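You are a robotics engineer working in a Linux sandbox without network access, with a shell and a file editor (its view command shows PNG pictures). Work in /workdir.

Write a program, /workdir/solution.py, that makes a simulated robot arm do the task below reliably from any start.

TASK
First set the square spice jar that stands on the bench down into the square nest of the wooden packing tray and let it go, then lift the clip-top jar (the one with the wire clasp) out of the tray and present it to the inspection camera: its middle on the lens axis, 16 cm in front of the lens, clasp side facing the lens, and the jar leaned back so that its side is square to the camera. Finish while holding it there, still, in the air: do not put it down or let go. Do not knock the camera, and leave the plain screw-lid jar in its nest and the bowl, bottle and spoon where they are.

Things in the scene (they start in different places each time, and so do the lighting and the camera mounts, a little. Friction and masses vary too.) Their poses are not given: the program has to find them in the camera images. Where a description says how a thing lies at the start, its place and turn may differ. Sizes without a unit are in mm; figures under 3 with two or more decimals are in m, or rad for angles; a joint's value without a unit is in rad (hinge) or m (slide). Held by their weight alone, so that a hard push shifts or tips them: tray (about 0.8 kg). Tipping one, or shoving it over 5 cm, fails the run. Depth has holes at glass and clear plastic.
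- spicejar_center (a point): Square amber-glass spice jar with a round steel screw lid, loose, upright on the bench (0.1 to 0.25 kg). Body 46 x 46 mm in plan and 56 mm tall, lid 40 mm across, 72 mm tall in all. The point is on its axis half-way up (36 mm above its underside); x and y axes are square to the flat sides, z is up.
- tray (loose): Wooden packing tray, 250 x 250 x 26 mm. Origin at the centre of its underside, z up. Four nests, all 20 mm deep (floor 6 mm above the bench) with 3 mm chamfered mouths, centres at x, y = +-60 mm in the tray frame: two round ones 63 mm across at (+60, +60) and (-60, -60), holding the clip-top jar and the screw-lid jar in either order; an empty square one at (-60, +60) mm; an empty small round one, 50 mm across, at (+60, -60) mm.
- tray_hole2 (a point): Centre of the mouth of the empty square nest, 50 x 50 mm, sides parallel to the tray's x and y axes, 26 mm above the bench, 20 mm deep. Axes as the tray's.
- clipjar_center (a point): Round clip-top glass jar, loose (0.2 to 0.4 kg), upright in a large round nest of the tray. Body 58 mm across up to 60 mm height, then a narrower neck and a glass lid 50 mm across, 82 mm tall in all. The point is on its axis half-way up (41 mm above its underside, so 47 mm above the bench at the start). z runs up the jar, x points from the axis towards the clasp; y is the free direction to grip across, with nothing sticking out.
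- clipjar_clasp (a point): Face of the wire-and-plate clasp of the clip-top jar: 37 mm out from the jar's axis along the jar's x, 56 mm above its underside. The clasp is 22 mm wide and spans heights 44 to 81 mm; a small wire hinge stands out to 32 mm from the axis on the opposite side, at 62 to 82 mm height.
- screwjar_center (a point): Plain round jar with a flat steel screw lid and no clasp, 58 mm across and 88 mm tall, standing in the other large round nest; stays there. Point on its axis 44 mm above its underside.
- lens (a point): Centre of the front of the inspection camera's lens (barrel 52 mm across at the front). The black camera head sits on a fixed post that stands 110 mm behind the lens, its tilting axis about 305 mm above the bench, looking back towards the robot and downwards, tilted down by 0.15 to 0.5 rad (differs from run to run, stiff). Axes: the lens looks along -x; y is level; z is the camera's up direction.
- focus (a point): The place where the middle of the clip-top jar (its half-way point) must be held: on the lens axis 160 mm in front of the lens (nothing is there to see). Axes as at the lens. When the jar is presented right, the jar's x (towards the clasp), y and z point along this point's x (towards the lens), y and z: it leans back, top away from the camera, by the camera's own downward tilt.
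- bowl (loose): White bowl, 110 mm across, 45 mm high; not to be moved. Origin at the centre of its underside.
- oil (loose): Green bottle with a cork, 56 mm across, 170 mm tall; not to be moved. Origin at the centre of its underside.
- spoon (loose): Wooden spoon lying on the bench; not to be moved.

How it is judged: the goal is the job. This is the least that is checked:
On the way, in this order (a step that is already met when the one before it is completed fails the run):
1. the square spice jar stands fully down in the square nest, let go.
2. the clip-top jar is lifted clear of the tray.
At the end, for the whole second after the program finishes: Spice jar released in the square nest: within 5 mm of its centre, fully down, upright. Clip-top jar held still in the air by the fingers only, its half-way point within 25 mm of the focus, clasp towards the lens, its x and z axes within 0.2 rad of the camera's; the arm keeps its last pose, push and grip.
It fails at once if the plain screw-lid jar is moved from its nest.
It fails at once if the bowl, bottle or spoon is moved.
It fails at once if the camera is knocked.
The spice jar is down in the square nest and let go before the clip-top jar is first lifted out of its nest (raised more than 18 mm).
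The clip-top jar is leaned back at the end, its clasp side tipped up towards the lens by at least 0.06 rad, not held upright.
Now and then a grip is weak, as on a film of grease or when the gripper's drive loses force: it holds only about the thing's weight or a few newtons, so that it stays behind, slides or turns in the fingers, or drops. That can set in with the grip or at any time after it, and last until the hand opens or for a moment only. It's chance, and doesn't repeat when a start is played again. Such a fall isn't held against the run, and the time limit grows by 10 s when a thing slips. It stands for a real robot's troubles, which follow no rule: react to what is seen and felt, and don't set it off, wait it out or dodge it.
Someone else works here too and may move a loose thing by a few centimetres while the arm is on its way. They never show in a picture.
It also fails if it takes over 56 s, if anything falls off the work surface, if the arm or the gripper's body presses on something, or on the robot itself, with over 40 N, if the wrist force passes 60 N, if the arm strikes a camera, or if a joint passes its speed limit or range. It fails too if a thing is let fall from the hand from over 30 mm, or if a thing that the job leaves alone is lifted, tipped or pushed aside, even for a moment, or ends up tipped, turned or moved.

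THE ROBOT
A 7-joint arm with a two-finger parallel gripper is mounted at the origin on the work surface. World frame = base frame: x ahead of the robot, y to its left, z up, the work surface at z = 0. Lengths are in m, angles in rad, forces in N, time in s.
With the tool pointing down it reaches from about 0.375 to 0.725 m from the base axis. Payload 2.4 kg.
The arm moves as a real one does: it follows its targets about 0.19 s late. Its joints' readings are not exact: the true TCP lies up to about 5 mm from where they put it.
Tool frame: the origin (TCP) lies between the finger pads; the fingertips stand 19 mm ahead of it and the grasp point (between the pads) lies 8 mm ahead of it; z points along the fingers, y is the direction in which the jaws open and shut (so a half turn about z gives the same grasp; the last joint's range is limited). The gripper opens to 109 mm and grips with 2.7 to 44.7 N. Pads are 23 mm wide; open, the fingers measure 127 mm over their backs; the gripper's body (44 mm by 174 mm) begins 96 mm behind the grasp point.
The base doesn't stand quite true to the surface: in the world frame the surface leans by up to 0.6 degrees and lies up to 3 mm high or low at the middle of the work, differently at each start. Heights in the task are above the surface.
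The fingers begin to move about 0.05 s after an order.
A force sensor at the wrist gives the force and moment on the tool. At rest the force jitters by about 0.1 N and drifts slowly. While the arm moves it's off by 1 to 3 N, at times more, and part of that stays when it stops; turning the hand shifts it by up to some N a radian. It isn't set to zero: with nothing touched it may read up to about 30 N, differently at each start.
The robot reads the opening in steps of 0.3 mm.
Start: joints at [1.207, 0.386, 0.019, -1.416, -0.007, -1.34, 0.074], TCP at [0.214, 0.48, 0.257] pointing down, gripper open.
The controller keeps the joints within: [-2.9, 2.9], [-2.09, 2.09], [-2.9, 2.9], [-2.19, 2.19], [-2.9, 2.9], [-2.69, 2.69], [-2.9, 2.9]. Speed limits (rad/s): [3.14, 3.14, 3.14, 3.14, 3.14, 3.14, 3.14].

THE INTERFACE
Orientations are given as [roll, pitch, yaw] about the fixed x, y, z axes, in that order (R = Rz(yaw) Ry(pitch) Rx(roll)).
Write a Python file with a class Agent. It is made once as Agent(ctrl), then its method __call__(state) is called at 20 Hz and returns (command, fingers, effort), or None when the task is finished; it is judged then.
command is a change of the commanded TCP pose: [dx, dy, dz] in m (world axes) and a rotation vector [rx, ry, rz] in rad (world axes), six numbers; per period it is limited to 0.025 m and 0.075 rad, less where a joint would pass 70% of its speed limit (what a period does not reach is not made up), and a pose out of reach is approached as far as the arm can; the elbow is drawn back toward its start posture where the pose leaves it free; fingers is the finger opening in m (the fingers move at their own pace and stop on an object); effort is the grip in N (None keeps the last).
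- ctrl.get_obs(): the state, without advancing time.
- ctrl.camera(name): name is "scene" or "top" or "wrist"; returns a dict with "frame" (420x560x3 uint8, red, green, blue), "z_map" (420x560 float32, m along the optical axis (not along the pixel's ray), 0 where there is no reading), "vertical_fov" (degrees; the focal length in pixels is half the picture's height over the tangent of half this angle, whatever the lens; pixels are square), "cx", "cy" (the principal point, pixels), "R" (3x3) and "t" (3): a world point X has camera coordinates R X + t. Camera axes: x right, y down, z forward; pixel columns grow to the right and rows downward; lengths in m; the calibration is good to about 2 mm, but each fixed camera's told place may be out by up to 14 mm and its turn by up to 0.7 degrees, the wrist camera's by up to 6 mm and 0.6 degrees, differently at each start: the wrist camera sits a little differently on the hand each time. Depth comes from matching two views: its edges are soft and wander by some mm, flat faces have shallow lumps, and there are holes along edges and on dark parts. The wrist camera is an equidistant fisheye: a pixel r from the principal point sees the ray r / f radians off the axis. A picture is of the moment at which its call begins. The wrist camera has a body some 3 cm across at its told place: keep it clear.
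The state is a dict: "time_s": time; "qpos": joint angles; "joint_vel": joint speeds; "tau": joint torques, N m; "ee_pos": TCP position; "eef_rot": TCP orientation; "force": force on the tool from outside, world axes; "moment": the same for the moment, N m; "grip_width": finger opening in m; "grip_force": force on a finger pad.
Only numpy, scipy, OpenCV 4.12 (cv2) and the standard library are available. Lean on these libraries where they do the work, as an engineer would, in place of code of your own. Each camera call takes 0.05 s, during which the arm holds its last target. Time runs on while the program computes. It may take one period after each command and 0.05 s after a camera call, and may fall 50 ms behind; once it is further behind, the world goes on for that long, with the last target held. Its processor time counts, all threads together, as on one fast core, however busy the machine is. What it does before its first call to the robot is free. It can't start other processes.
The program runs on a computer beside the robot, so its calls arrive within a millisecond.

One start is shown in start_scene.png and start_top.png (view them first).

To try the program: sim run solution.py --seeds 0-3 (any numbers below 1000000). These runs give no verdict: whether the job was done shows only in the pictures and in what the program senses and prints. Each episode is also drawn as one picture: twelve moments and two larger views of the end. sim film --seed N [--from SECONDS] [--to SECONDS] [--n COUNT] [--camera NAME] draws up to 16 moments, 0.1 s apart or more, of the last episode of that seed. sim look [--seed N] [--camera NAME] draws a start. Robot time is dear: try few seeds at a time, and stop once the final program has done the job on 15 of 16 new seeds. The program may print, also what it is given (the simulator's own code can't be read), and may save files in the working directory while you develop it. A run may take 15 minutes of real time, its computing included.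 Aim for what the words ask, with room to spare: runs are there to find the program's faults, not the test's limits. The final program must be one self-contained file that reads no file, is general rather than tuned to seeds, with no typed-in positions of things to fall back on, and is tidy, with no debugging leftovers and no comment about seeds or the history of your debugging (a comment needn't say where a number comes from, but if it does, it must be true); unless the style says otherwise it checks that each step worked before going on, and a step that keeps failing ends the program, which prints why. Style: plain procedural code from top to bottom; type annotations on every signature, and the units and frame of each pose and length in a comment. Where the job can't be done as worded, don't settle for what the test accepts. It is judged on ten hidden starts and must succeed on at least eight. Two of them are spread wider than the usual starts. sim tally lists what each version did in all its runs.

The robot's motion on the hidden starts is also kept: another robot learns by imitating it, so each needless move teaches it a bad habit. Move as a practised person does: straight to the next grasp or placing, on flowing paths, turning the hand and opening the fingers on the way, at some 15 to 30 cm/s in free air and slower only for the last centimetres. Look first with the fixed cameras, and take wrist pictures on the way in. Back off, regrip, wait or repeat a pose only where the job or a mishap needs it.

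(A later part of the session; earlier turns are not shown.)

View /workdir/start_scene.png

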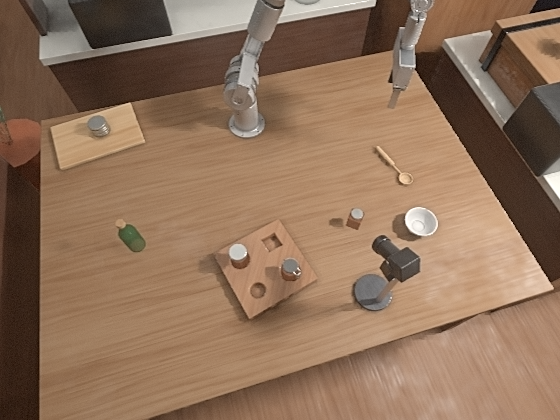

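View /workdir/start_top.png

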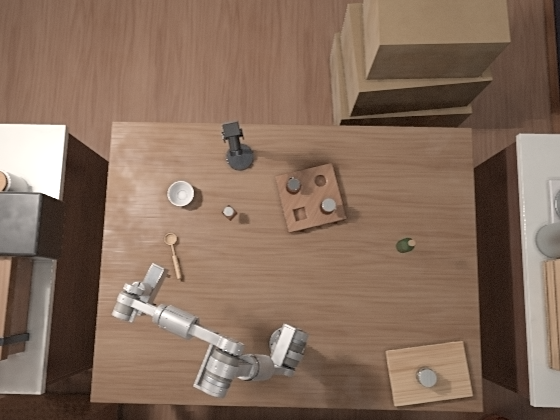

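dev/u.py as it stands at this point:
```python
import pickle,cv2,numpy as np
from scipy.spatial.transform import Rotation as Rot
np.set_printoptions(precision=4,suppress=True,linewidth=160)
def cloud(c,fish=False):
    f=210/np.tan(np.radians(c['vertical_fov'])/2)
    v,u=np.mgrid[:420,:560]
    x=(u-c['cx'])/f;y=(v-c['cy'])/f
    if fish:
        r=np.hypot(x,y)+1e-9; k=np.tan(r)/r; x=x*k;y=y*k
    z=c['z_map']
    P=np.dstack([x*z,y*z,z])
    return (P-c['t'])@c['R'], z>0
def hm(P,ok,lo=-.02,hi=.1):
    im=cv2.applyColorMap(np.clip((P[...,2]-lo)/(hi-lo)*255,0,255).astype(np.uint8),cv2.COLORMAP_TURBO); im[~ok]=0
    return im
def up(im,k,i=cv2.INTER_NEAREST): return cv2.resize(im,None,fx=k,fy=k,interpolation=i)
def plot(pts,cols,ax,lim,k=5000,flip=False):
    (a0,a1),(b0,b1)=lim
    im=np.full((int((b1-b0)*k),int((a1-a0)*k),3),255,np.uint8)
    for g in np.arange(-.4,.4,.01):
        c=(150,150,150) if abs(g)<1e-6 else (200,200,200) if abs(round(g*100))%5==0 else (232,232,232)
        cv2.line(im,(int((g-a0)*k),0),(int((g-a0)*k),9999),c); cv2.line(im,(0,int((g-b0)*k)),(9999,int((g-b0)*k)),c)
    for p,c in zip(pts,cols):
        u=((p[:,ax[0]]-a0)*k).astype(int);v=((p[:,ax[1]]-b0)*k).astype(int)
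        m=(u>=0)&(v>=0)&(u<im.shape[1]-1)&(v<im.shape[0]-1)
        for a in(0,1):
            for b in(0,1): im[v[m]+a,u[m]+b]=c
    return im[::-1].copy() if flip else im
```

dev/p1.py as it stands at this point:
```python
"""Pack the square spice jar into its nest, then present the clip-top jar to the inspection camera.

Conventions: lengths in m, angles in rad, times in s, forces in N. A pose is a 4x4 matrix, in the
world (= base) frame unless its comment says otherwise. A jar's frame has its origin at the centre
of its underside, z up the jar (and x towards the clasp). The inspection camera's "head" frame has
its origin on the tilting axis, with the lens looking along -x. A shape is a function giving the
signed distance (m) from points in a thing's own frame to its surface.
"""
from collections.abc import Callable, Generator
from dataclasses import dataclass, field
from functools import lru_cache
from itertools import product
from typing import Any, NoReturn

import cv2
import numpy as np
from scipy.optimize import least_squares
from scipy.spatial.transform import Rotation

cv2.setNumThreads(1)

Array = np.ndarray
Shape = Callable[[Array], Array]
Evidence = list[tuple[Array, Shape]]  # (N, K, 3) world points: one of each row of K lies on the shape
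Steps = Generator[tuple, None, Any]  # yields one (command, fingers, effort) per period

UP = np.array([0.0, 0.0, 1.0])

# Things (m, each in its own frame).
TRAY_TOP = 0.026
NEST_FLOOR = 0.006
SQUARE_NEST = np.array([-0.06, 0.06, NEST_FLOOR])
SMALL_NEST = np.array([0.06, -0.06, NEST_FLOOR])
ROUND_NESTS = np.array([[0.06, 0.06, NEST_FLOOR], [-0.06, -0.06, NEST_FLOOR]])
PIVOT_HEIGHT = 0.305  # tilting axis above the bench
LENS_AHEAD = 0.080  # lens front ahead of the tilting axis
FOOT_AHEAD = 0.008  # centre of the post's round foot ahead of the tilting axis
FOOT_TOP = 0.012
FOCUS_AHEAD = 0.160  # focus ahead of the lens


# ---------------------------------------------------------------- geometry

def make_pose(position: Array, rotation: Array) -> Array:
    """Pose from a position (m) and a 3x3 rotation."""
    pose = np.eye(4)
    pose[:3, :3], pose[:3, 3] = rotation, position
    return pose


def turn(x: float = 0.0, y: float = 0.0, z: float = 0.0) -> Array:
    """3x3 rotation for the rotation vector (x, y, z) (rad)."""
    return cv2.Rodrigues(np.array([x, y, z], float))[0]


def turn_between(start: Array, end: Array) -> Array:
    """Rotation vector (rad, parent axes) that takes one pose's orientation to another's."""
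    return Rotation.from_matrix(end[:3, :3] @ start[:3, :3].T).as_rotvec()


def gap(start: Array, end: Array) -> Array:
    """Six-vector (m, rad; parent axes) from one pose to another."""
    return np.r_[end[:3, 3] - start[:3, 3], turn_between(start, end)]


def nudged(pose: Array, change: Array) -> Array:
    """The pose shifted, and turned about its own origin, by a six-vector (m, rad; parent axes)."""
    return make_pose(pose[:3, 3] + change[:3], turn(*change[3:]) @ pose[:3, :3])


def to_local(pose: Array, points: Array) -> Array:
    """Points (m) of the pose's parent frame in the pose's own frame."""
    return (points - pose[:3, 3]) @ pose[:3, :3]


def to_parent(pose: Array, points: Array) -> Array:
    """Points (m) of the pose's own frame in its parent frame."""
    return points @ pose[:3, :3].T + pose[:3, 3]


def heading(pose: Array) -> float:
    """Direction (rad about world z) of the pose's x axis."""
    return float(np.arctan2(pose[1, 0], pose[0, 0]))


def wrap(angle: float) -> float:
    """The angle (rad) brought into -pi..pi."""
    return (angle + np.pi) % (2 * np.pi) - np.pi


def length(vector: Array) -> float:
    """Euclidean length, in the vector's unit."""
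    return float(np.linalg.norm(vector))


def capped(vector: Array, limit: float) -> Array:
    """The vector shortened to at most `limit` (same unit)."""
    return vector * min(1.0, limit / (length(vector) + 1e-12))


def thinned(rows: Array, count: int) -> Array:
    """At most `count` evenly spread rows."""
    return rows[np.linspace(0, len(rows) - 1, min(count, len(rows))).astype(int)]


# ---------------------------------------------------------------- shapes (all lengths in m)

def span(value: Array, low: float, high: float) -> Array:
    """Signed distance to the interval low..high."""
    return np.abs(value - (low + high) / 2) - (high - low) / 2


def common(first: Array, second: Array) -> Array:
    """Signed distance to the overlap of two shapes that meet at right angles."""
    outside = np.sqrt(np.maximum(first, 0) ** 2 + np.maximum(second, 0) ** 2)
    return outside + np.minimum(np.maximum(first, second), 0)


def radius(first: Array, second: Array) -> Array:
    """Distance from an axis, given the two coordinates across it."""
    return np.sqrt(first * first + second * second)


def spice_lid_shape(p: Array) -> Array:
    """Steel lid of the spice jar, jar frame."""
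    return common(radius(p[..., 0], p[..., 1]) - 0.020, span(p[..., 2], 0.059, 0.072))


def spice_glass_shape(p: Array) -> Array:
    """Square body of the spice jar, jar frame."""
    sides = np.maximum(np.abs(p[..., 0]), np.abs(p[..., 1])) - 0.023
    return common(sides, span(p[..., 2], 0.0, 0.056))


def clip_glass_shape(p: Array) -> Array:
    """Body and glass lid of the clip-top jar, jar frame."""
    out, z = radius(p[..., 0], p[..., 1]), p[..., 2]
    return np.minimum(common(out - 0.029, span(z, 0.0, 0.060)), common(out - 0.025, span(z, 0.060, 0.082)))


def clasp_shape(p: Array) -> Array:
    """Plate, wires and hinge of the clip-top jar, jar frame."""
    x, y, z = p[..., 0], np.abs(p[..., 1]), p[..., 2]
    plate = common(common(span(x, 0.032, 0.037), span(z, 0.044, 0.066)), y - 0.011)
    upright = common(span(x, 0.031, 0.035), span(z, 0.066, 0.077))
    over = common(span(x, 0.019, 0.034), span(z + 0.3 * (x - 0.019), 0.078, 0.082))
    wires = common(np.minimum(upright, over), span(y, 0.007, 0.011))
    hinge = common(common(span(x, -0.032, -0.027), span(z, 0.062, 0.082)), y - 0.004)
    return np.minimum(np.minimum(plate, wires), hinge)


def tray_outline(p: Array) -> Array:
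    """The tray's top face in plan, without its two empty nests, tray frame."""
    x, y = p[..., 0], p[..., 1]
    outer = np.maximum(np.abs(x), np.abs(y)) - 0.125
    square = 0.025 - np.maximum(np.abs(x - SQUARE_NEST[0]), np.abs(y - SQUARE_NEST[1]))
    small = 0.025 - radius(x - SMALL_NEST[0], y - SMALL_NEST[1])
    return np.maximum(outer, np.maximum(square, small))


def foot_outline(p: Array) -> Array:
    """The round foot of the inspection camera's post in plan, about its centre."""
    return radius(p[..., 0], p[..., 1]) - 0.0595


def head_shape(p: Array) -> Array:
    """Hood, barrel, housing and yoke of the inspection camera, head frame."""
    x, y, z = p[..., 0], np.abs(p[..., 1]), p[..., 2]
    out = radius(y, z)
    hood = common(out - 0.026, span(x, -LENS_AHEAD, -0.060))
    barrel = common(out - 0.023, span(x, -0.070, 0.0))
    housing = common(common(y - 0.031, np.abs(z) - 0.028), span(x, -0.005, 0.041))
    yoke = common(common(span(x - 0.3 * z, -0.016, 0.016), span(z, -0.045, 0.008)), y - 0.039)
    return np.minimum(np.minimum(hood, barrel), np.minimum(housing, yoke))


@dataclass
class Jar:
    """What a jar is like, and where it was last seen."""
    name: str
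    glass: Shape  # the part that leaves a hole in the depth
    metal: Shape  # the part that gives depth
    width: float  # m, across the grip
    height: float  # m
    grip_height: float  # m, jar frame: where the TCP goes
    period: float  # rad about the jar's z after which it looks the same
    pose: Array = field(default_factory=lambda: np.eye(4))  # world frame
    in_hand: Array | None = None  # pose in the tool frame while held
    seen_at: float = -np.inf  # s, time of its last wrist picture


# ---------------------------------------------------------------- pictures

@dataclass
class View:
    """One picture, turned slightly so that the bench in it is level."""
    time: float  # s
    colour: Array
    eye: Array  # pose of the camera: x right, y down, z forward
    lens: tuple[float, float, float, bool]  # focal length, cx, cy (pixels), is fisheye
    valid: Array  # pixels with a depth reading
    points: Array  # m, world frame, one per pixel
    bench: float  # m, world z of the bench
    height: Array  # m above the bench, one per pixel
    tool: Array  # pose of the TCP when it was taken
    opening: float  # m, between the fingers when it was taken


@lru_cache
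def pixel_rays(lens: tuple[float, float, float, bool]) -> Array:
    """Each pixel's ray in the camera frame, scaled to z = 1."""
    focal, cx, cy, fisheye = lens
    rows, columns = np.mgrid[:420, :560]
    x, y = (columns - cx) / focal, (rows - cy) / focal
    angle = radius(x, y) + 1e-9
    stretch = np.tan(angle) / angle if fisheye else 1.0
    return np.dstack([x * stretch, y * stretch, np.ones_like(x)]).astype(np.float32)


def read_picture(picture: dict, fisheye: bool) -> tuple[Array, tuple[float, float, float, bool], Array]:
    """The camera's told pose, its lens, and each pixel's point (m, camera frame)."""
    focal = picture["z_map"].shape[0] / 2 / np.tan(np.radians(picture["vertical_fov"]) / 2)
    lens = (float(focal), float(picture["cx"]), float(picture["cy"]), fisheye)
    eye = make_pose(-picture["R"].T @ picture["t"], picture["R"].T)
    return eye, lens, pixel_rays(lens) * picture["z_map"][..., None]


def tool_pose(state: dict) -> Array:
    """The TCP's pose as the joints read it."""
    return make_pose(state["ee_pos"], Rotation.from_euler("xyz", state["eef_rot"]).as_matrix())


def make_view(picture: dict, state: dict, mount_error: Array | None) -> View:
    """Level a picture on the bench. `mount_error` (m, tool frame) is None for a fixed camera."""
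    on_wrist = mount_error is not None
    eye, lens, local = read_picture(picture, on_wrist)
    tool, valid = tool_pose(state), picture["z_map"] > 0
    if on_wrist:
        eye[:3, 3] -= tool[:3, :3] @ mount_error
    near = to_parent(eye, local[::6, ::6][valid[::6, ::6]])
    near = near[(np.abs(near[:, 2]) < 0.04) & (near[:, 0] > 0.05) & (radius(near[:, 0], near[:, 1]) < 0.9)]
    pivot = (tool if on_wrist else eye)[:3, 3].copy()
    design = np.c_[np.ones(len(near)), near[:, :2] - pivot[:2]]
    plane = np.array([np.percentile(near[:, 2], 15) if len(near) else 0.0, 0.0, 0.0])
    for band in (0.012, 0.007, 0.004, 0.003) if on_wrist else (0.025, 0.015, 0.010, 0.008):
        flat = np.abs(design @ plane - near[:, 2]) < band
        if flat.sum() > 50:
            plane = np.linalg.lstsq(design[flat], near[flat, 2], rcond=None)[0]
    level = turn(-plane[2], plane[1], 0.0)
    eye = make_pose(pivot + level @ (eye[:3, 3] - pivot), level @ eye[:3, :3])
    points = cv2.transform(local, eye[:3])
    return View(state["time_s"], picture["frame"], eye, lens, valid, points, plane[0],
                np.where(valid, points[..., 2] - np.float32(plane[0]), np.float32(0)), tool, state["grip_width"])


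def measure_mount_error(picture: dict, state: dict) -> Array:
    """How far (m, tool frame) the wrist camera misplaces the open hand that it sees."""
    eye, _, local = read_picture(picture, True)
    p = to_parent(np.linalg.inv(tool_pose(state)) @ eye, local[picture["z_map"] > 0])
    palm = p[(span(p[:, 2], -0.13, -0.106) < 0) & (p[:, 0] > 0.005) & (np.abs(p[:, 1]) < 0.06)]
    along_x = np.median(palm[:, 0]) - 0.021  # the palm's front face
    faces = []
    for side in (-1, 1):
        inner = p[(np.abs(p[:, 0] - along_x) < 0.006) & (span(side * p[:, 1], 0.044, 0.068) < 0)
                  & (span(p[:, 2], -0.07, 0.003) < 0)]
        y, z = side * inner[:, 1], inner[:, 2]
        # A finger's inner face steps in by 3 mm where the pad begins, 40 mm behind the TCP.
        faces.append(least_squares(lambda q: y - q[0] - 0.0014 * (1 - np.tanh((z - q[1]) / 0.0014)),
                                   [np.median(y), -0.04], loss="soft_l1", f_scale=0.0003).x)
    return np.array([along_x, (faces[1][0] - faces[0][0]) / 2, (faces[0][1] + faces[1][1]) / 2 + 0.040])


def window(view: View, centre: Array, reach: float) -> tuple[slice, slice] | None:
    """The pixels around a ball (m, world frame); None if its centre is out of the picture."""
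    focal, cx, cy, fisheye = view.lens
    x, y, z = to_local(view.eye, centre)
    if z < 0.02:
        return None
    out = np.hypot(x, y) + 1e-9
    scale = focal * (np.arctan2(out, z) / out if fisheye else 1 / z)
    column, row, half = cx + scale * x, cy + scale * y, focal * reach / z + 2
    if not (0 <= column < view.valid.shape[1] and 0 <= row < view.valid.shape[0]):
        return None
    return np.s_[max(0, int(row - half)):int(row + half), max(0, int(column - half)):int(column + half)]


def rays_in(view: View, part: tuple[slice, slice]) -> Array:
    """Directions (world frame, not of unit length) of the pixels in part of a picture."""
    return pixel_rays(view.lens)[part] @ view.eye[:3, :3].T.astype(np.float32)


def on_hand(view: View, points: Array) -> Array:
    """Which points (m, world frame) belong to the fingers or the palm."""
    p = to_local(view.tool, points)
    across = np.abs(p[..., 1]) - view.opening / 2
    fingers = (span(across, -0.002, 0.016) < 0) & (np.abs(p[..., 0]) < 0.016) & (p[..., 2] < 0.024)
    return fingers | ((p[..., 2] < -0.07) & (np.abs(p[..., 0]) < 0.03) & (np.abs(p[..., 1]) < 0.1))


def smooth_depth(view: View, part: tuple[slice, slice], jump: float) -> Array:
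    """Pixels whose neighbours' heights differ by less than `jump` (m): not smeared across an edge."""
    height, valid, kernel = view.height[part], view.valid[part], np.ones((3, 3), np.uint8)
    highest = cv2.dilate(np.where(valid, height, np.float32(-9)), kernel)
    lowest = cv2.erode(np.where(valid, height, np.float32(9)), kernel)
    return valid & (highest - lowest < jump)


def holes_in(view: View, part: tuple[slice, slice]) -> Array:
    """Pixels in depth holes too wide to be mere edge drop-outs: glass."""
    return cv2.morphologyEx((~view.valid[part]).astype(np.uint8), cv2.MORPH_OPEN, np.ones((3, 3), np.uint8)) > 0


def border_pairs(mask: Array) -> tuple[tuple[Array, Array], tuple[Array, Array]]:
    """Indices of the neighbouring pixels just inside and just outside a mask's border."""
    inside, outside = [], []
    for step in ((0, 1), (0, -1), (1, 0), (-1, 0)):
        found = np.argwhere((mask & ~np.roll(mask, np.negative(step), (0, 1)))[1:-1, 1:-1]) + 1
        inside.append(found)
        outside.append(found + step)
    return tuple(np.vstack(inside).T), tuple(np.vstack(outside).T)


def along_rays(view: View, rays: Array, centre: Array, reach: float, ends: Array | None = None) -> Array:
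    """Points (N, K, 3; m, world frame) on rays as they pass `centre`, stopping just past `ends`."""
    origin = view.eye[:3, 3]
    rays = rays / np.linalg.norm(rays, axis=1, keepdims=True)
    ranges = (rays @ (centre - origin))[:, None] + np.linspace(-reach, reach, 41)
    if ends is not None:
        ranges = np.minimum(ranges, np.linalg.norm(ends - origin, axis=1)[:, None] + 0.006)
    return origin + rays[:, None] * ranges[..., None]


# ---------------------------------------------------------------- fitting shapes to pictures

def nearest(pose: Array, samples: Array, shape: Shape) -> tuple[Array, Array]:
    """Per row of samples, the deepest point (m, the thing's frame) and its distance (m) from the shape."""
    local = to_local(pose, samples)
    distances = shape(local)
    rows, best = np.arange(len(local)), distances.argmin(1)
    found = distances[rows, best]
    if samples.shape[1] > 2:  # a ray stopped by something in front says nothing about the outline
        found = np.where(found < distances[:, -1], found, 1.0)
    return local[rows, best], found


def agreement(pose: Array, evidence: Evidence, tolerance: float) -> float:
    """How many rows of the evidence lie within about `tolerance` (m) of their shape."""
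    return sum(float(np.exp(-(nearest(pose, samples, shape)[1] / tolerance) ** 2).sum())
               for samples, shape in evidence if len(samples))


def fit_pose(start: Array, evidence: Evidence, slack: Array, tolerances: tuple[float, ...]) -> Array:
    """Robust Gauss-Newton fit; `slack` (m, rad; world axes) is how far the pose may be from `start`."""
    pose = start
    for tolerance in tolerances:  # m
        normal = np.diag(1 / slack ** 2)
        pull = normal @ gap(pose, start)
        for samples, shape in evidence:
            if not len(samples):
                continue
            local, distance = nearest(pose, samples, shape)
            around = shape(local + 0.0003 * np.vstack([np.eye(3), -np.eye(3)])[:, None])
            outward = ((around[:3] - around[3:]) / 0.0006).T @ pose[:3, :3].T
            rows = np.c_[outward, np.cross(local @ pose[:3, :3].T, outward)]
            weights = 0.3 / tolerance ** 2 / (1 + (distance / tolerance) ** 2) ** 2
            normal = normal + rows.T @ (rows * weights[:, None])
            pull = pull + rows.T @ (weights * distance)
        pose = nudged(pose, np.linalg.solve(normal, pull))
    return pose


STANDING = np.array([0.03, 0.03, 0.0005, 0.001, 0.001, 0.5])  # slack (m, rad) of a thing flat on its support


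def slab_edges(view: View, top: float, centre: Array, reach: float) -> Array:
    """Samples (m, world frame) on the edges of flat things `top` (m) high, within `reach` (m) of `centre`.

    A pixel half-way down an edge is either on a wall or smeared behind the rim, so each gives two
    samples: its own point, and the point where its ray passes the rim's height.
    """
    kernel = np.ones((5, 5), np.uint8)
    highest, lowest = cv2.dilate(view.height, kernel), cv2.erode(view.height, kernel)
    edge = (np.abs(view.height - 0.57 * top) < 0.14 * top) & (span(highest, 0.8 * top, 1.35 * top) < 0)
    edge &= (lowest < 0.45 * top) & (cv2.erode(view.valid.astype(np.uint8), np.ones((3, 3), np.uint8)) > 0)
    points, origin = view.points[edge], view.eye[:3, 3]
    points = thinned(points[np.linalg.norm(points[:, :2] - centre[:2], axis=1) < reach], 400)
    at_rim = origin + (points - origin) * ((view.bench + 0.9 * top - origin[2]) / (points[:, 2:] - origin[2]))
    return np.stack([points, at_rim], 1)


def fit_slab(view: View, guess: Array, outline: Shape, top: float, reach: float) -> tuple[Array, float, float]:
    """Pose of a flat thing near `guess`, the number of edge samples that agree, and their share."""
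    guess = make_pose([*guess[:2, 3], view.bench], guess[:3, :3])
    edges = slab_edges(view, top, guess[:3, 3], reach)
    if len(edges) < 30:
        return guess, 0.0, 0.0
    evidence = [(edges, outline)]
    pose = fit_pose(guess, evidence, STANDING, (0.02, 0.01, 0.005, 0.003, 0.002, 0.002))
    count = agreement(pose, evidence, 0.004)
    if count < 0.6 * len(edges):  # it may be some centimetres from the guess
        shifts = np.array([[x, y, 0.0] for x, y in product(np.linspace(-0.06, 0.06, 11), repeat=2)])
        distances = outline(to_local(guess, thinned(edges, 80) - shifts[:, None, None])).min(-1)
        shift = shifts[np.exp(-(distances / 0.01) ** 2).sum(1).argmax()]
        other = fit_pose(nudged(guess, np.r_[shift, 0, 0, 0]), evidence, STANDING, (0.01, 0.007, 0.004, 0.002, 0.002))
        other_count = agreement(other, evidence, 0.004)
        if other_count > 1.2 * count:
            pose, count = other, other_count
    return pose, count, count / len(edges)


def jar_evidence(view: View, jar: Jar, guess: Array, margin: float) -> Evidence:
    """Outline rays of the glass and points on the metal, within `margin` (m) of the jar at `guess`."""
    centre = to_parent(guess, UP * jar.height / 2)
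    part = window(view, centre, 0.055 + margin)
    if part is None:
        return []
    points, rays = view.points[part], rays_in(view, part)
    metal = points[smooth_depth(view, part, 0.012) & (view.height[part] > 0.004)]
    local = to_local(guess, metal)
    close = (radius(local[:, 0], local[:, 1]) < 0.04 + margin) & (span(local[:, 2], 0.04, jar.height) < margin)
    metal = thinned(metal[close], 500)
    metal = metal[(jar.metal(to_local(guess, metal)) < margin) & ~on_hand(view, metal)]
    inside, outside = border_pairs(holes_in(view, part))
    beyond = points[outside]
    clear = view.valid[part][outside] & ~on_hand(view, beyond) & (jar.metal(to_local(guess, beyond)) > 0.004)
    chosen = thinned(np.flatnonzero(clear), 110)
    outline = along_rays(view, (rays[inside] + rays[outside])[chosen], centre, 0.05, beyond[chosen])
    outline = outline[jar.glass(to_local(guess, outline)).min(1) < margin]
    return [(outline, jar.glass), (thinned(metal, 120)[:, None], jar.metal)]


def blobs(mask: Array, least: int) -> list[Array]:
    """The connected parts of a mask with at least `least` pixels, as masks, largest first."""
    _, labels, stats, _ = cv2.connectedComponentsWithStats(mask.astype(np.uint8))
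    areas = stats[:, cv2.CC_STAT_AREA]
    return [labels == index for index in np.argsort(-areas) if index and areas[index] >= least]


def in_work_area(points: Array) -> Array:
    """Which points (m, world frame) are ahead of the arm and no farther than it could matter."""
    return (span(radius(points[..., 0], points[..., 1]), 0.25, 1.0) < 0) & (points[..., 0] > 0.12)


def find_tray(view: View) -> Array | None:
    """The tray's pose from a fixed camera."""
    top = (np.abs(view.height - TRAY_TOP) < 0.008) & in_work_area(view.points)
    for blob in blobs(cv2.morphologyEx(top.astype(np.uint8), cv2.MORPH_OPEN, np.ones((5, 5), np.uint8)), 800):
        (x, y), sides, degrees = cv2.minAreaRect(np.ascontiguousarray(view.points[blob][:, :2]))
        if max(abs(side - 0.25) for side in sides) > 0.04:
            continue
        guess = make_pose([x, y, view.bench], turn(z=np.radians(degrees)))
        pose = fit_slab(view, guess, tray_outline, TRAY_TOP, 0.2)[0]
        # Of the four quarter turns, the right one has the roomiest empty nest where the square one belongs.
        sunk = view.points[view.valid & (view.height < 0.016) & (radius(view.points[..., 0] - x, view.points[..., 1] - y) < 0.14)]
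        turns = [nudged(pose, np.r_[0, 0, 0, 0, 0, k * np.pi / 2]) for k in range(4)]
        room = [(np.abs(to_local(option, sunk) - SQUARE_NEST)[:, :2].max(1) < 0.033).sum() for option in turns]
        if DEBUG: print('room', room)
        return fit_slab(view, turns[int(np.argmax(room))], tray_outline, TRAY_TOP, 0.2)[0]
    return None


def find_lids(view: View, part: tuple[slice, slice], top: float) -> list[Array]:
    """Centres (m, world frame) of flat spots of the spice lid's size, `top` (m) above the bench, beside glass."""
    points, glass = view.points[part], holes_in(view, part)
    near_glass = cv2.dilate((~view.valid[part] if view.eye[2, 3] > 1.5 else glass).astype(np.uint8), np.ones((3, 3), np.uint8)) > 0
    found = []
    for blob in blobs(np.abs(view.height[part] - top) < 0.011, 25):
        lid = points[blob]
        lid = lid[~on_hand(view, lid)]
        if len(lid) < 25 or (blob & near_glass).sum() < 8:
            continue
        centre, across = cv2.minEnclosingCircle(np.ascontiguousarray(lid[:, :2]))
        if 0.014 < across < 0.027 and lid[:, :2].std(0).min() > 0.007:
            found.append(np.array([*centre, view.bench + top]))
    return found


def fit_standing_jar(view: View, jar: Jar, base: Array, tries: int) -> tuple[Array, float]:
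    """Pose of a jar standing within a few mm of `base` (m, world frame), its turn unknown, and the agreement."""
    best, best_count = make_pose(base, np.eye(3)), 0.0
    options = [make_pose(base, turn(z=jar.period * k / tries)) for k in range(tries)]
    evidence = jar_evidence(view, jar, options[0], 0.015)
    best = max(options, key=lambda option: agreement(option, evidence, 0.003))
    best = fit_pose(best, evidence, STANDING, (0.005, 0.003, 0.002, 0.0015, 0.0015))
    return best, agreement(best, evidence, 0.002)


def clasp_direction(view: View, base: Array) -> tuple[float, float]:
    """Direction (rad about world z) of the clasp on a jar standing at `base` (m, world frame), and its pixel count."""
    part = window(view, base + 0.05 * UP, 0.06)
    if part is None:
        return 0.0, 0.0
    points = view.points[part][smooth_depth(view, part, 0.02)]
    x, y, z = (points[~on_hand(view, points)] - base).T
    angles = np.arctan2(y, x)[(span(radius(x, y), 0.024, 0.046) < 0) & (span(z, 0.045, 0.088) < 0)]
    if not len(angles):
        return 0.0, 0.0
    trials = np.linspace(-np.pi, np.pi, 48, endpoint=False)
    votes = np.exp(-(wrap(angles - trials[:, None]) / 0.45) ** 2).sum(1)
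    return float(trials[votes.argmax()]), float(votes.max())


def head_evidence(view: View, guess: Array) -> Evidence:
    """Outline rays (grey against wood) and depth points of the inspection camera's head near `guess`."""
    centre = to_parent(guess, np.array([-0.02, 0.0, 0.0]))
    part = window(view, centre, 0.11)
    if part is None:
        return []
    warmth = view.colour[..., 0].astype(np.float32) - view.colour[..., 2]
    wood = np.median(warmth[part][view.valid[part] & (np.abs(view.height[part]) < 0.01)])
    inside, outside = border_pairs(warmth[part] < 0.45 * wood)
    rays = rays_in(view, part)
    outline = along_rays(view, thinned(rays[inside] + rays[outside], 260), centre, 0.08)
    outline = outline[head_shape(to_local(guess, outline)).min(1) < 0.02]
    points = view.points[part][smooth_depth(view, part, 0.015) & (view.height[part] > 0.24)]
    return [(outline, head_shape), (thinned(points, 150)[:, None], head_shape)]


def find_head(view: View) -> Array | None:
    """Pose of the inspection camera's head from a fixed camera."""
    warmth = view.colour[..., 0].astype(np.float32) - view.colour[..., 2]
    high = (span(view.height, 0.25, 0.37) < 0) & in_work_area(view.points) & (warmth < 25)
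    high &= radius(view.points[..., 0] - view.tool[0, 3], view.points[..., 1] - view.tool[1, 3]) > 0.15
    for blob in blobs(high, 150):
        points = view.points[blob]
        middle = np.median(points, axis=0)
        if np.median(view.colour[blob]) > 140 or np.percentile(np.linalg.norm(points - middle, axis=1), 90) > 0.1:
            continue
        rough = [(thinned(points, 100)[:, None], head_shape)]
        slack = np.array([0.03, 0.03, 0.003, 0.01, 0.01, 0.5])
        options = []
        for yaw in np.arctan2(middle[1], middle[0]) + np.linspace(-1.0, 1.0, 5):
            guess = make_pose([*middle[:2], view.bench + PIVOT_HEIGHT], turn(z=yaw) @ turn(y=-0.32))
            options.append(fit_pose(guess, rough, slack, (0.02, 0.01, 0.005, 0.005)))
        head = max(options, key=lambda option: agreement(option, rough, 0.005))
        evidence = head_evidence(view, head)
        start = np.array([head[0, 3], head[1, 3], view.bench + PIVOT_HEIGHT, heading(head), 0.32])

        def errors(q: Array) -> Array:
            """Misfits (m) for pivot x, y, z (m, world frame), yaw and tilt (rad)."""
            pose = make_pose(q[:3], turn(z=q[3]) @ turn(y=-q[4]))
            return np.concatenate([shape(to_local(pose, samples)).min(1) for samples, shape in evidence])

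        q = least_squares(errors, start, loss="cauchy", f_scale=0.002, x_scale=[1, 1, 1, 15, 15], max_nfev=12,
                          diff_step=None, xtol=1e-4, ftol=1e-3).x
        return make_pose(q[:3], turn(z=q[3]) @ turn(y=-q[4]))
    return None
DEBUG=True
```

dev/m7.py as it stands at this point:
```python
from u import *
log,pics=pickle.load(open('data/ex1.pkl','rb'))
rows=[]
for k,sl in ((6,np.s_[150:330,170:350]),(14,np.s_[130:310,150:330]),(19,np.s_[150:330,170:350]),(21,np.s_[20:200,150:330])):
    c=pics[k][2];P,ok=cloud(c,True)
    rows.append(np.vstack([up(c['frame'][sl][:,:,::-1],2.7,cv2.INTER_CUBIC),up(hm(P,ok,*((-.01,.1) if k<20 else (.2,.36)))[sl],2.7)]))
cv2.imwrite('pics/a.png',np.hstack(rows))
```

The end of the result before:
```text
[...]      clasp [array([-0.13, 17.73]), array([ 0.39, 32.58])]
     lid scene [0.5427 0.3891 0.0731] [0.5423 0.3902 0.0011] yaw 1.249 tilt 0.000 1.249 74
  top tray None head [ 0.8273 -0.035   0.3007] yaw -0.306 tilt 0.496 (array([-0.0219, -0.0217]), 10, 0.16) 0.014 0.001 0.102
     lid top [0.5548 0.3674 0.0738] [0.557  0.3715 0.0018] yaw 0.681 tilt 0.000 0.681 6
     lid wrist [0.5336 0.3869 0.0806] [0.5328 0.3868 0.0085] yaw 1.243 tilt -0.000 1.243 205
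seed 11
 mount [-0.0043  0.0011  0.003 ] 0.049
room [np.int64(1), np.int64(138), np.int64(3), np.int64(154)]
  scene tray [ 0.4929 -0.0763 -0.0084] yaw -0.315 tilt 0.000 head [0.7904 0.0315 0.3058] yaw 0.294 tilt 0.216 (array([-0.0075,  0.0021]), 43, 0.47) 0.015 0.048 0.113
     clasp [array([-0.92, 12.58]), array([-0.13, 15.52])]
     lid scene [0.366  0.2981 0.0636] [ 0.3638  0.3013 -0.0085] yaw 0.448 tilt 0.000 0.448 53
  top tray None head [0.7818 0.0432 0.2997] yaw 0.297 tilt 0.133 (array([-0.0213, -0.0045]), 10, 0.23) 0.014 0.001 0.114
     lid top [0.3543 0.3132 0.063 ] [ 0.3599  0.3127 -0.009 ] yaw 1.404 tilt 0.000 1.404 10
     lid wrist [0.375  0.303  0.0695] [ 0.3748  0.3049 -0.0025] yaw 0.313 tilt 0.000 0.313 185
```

```bash
cd /workdir; cat > dev/t2.py <<'E'
from u import *
import p1 as S,time
def overlay(v,T,shape,centre,reach,k):
    part=S.window(v,centre,reach);r=S.rays_in(v,part);r=cv2.resize(r,None,fx=k,fy=k,interpolation=cv2.INTER_LINEAR)
    pts=S.along_rays(v,r.reshape(-1,3).astype(float),centre,reach*.8)
    m=(shape(S.to_local(T,pts)).min(1)<0.0002).reshape(r.shape[:2]).astype(np.uint8)
    im=up(v.colour[part][:,:,::-1],k,cv2.INTER_CUBIC);im[cv2.dilate(m,np.ones((2,2)))-m>0]=(0,255,0)
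    return im
if __name__=='__main__':
  rows=[]
  for n in('scene','top'):
    ims=[]
    for i in range(12):
        d=pickle.load(open(f'data/s{i}.pkl','rb'));v=S.make_view(d[n],d['st'],None);h=S.find_head(v)
        ims.append(cv2.resize(overlay(v,h,S.head_shape,S.to_parent(h,np.array([-.02,0,0])),.09,4 if n=='scene' else 6),(320,320)))
    rows+=[np.hstack(ims[:6]),np.hstack(ims[6:])]
  cv2.imwrite('pics/a.png',np.vstack(rows))
E
python3 dev/t2.py
```

View /workdir/pics/a.png

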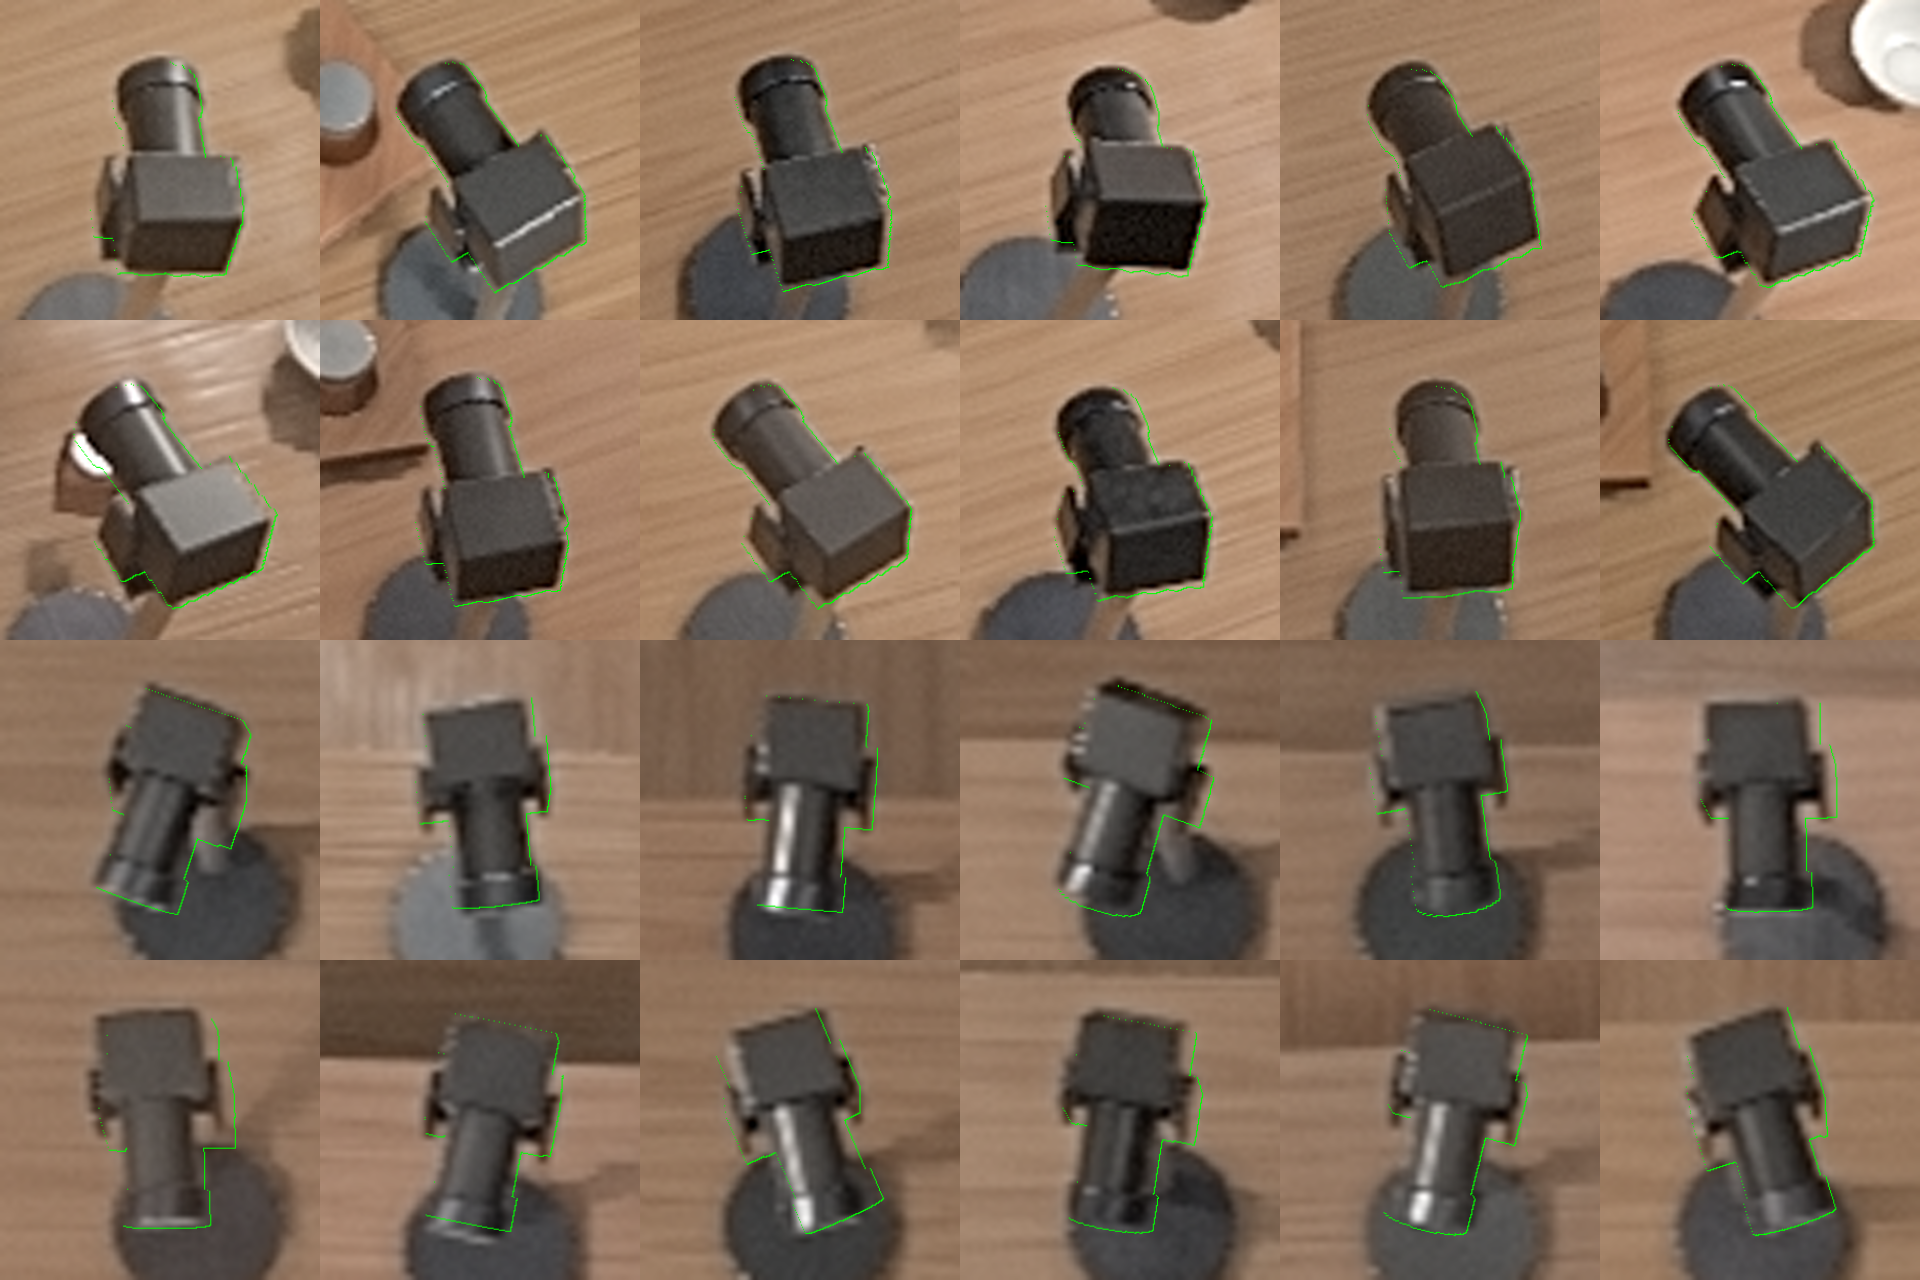

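```bash
cd /workdir; python3 - <<'E'
s=open('dev/p1.py').read()
a=s.index('def head_shape');b=s.index('@dataclass\nclass Jar')
s=s[:a]+'''def head_shape(p: Array, tilt: float) -> Array:
    """Hood, barrel and housing of the inspection camera, tilted down by `tilt` (rad) in its yoke, head frame."""
    x, y, z = p[..., 0], np.abs(p[..., 1]), p[..., 2]
    out = radius(y, z)
    hood = common(out - 0.026, span(x, -LENS_AHEAD, -0.060))
    barrel = common(out - 0.023, span(x, -0.070, 0.0))
    housing = common(common(y - 0.031, np.abs(z) - 0.028), span(x, -0.005, 0.041))
    yoke = common(common(np.abs(x - tilt * z) - 0.016, span(z + tilt * x, -0.052, 0.008)), y - 0.039)
    return np.minimum(np.minimum(hood, barrel), np.minimum(housing, yoke))


'''+s[b:]
a=s.index('def head_evidence')
s=s[:a]+'''def head_outline(view: View, centre: Array) -> Array:
    """Samples (m, world frame) on the rays that graze dark things, against wood, around `centre`."""
    part = window(view, centre, 0.11)
    colour = view.colour[part].astype(np.float32)
    red, warmth = colour[..., 0], colour[..., 0] - colour[..., 2]
    bench = view.valid[part] & (np.abs(view.height[part]) < 0.01)
    level = 0.7 * np.median(red[bench])
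    inside, outside = border_pairs(red < level)
    wood = cv2.dilate(warmth, np.ones((3, 3), np.uint8))[outside] > 0.6 * np.median(warmth[bench])
    grey = cv2.erode(warmth, np.ones((3, 3), np.uint8))[inside] < 0.55 * np.median(warmth[bench])
    share = ((level - red[inside]) / (red[outside] - red[inside]))[:, None]
    rays = rays_in(view, part)
    return along_rays(view, ((1 - share) * rays[inside] + share * rays[outside])[wood & grey], centre, 0.07)


def head_pose(q: Array) -> Array:
    """Pose of the head from its pivot's x, y, z (m, world frame), its yaw and its downward tilt (rad)."""
    return make_pose(q[:3], turn(z=q[3]) @ turn(y=-q[4]))


def fit_head(q: Array, samples: list[Array], tolerance: float) -> tuple[Array, float]:
    """Refine the head's pivot (m, world frame), yaw and tilt (rad); also gives the remaining misfit."""
    def misfit(trial: Array) -> Array:
        """Distances (m) of the samples from the head."""
        return head_shape(to_local(head_pose(trial), points), trial[4])

    for _ in range(3):
        points = np.vstack([rows[np.arange(len(rows)), head_shape(to_local(head_pose(q), rows), q[4]).argmin(1)]
                            for rows in samples])
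        fit = least_squares(misfit, q, loss="cauchy", f_scale=tolerance, x_scale=[1, 1, 1, 15, 15], max_nfev=6)
        q = fit.x
    return q, fit.cost


def find_head(view: View) -> Array | None:
    """Pose of the inspection camera's head from a fixed camera."""
    high = (span(view.height, 0.25, 0.37) < 0) & in_work_area(view.points)
    high &= radius(view.points[..., 0] - view.tool[0, 3], view.points[..., 1] - view.tool[1, 3]) > 0.15
    for blob in blobs(high, 300):
        points = view.points[blob & smooth_depth(view, np.s_[:, :], 0.015)]
        middle = np.median(points, axis=0)
        if len(points) < 100 or np.percentile(np.linalg.norm(points - middle, axis=1), 90) > 0.1:
            continue
        surface = thinned(points, 120)[:, None]
        along = np.linalg.svd(points[:, :2] - points[:, :2].mean(0), full_matrices=False)[2][0]
        along *= np.sign(along @ middle[:2])  # it looks back towards the robot
        q = np.array([*middle[:2], view.bench + PIVOT_HEIGHT, np.arctan2(along[1], along[0]), 0.32])
        q = fit_head(q, [surface], 0.005)[0]
        outline = head_outline(view, to_parent(head_pose(q), np.array([-0.02, 0.0, 0.0])))
        outline = thinned(outline[np.abs(head_shape(to_local(head_pose(q), outline), q[4]).min(1)) < 0.012], 200)
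        return head_pose(fit_head(q, [surface, outline], 0.002)[0])
    return None
DEBUG=False
'''
a=s.index('        # Of the four quarter');b=s.index('    return None\n\n\ndef find_lids')
s=s[:a]+'''        turns = [nudged(pose, np.r_[0, 0, 0, 0, 0, k * np.pi / 2]) for k in range(4)]
        sunk = view.points[view.valid & (view.height < 0.016)]
        sunk = sunk[radius(sunk[:, 0] - x, sunk[:, 1] - y) < 0.13]
        empty = [(np.abs(to_local(option, sunk) - SQUARE_NEST)[:, :2].max(1) < 0.03).sum() for option in turns]
        first = int(empty[1] + empty[3] > empty[0] + empty[2])
        print('sq',[round(squareness(view,o),2) for o in turns[first::2]],end=' ')
        pose = max(turns[first::2], key=lambda option: squareness(view, option))
        return fit_slab(view, pose, tray_outline, TRAY_TOP, 0.2)[0]
'''+s[b:]
a=s.index('def find_tray')
s=s[:a]+'''def squareness(view: View, tray: Array) -> float:
    """How strongly (-1..1) the edges seen where this tray pose has its square nest follow the tray's axes."""
    x, y = np.meshgrid(*[np.linspace(-0.036, 0.036, 49)] * 2)
    spots = np.dstack([x + SQUARE_NEST[0], y + SQUARE_NEST[1], np.full_like(x, TRAY_TOP)])
    seen = to_local(view.eye, to_parent(tray, spots))
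    pixels = (view.lens[0] * seen[..., :2] / seen[..., 2:] + view.lens[1:3]).astype(np.float32)
    patch = cv2.remap(view.colour[..., 1].astype(np.float32), pixels, None, cv2.INTER_CUBIC)
    slope = cv2.Sobel(patch, cv2.CV_32F, 1, 0) + 1j * cv2.Sobel(patch, cv2.CV_32F, 0, 1)
    weights = np.abs(slope) ** 2 * (radius(x, y) > 0.02)
    return float((weights * np.cos(4 * np.angle(slope))).sum() / weights.sum())


'''+s[a:]
open('dev/p1.py','w').write(s)
E
cat > dev/t3.py <<'E'
from u import *
import p1 as S,time
from t2 import overlay
ims=[]
for i in range(13):
    if i<12: d=pickle.load(open(f'data/s{i}.pkl','rb'))
    else: log,pics=pickle.load(open('data/ex1.pkl','rb'));d={'scene':pics[25][2],'top':pics[26][2],'st':pics[25][1]}
    v=S.make_view(d['scene'],d['st'],None);t=time.process_time();h=S.find_head(v);t=time.process_time()-t;tr=S.find_tray(v);tilt=np.arcsin(h[2,0])
    f,c,s=S.fit_slab(v,S.make_pose(h[:3,3],np.eye(3)),S.foot_outline,.012,.1)
    w=S.make_view(d['top'],d['st'],None);g=S.find_head(w)
    print(i,'tray %.2f'%S.heading(tr),'z %.4f yaw %.3f tilt %.3f'%(h[2,3]-v.bench,S.heading(h),tilt),(S.turn(z=S.heading(h)).T@(f[:3,3]-h[:3,3]))[:2],'%.3f'%t,'top',None if g is None else (round(S.heading(g),3),round(np.arcsin(g[2,0]),3)))
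    ims.append(cv2.resize(overlay(v,h,lambda p:S.head_shape(p,tilt),S.to_parent(h,np.array([-.02,0,0])),.09,4),(320,320)))
cv2.imwrite('pics/a.png',np.vstack([np.hstack(ims[:6]),np.hstack(ims[6:12])]))
E
sed -i 's/im\[cv2.dilate(m,np.ones((2,2)))-m>0\]/im[cv2.dilate(m,np.ones((3,3)))-m>0]/' dev/t2.py; python3 dev/t3.py
```

View /workdir/pics/a.png

```text
sq [0.15, 0.71] 0 tray -0.35 z 0.3069 yaw -0.327 tilt 0.199 [-0.0101  0.0023] 0.031 top (-0.315, np.float64(0.171))
sq [0.57, -0.11] 1 tray 0.32 z 0.3043 yaw 0.158 tilt 0.252 [-0.0091  0.0029] 0.030 top None
sq [0.01, 0.73] 2 tray -0.29 z 0.3063 yaw -0.118 tilt 0.304 [-0.0073  0.0022] 0.027 top (-0.105, np.float64(0.285))
sq [0.64, 0.24] 3 tray 0.06 z 0.3066 yaw -0.360 tilt 0.495 [-0.0068 -0.    ] 0.028 top None
sq [0.03, 0.67] 4 tray -0.28 z 0.3059 yaw 0.135 tilt 0.462 [-0.0075  0.0031] 0.029 top None
sq [-0.01, 0.61] 5 tray -0.14 z 0.3044 yaw 0.025 tilt 0.254 [-0.0058  0.0027] 0.029 top (0.014, np.float64(0.344))
sq [-0.06, 0.69] 6 tray -0.07 z 0.3054 yaw 0.119 tilt 0.212 [-0.0054  0.0056] 0.024 top None
sq [0.14, 0.63] 7 tray -0.19 z 0.3048 yaw -0.207 tilt 0.212 [-0.0133  0.003 ] 0.026 top None
sq [0.62, 0.06] 8 tray 0.20 z 0.3044 yaw 0.280 tilt 0.193 [-0.0068  0.007 ] 0.029 top None
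sq [0.59, -0.01] 9 tray 0.20 z 0.3059 yaw -0.169 tilt 0.417 [-0.0116 -0.0018] 0.026 top (-0.149, np.float64(0.42))
sq [0.12, 0.73] 10 tray -0.25 z 0.3073 yaw -0.189 tilt 0.451 [-0.0081  0.0008] 0.027 top None
sq [0.01, 0.69] 11 tray -0.32 z 0.3057 yaw 0.328 tilt 0.221 [-0.0074  0.0022] 0.027 top (0.335, np.float64(0.111))
sq [0.15, 0.66] 12 tray -0.34 z 0.3070 yaw -0.340 tilt 0.192 [-0.0114  0.0057] 0.024 top (-0.298, np.float64(0.19))
```

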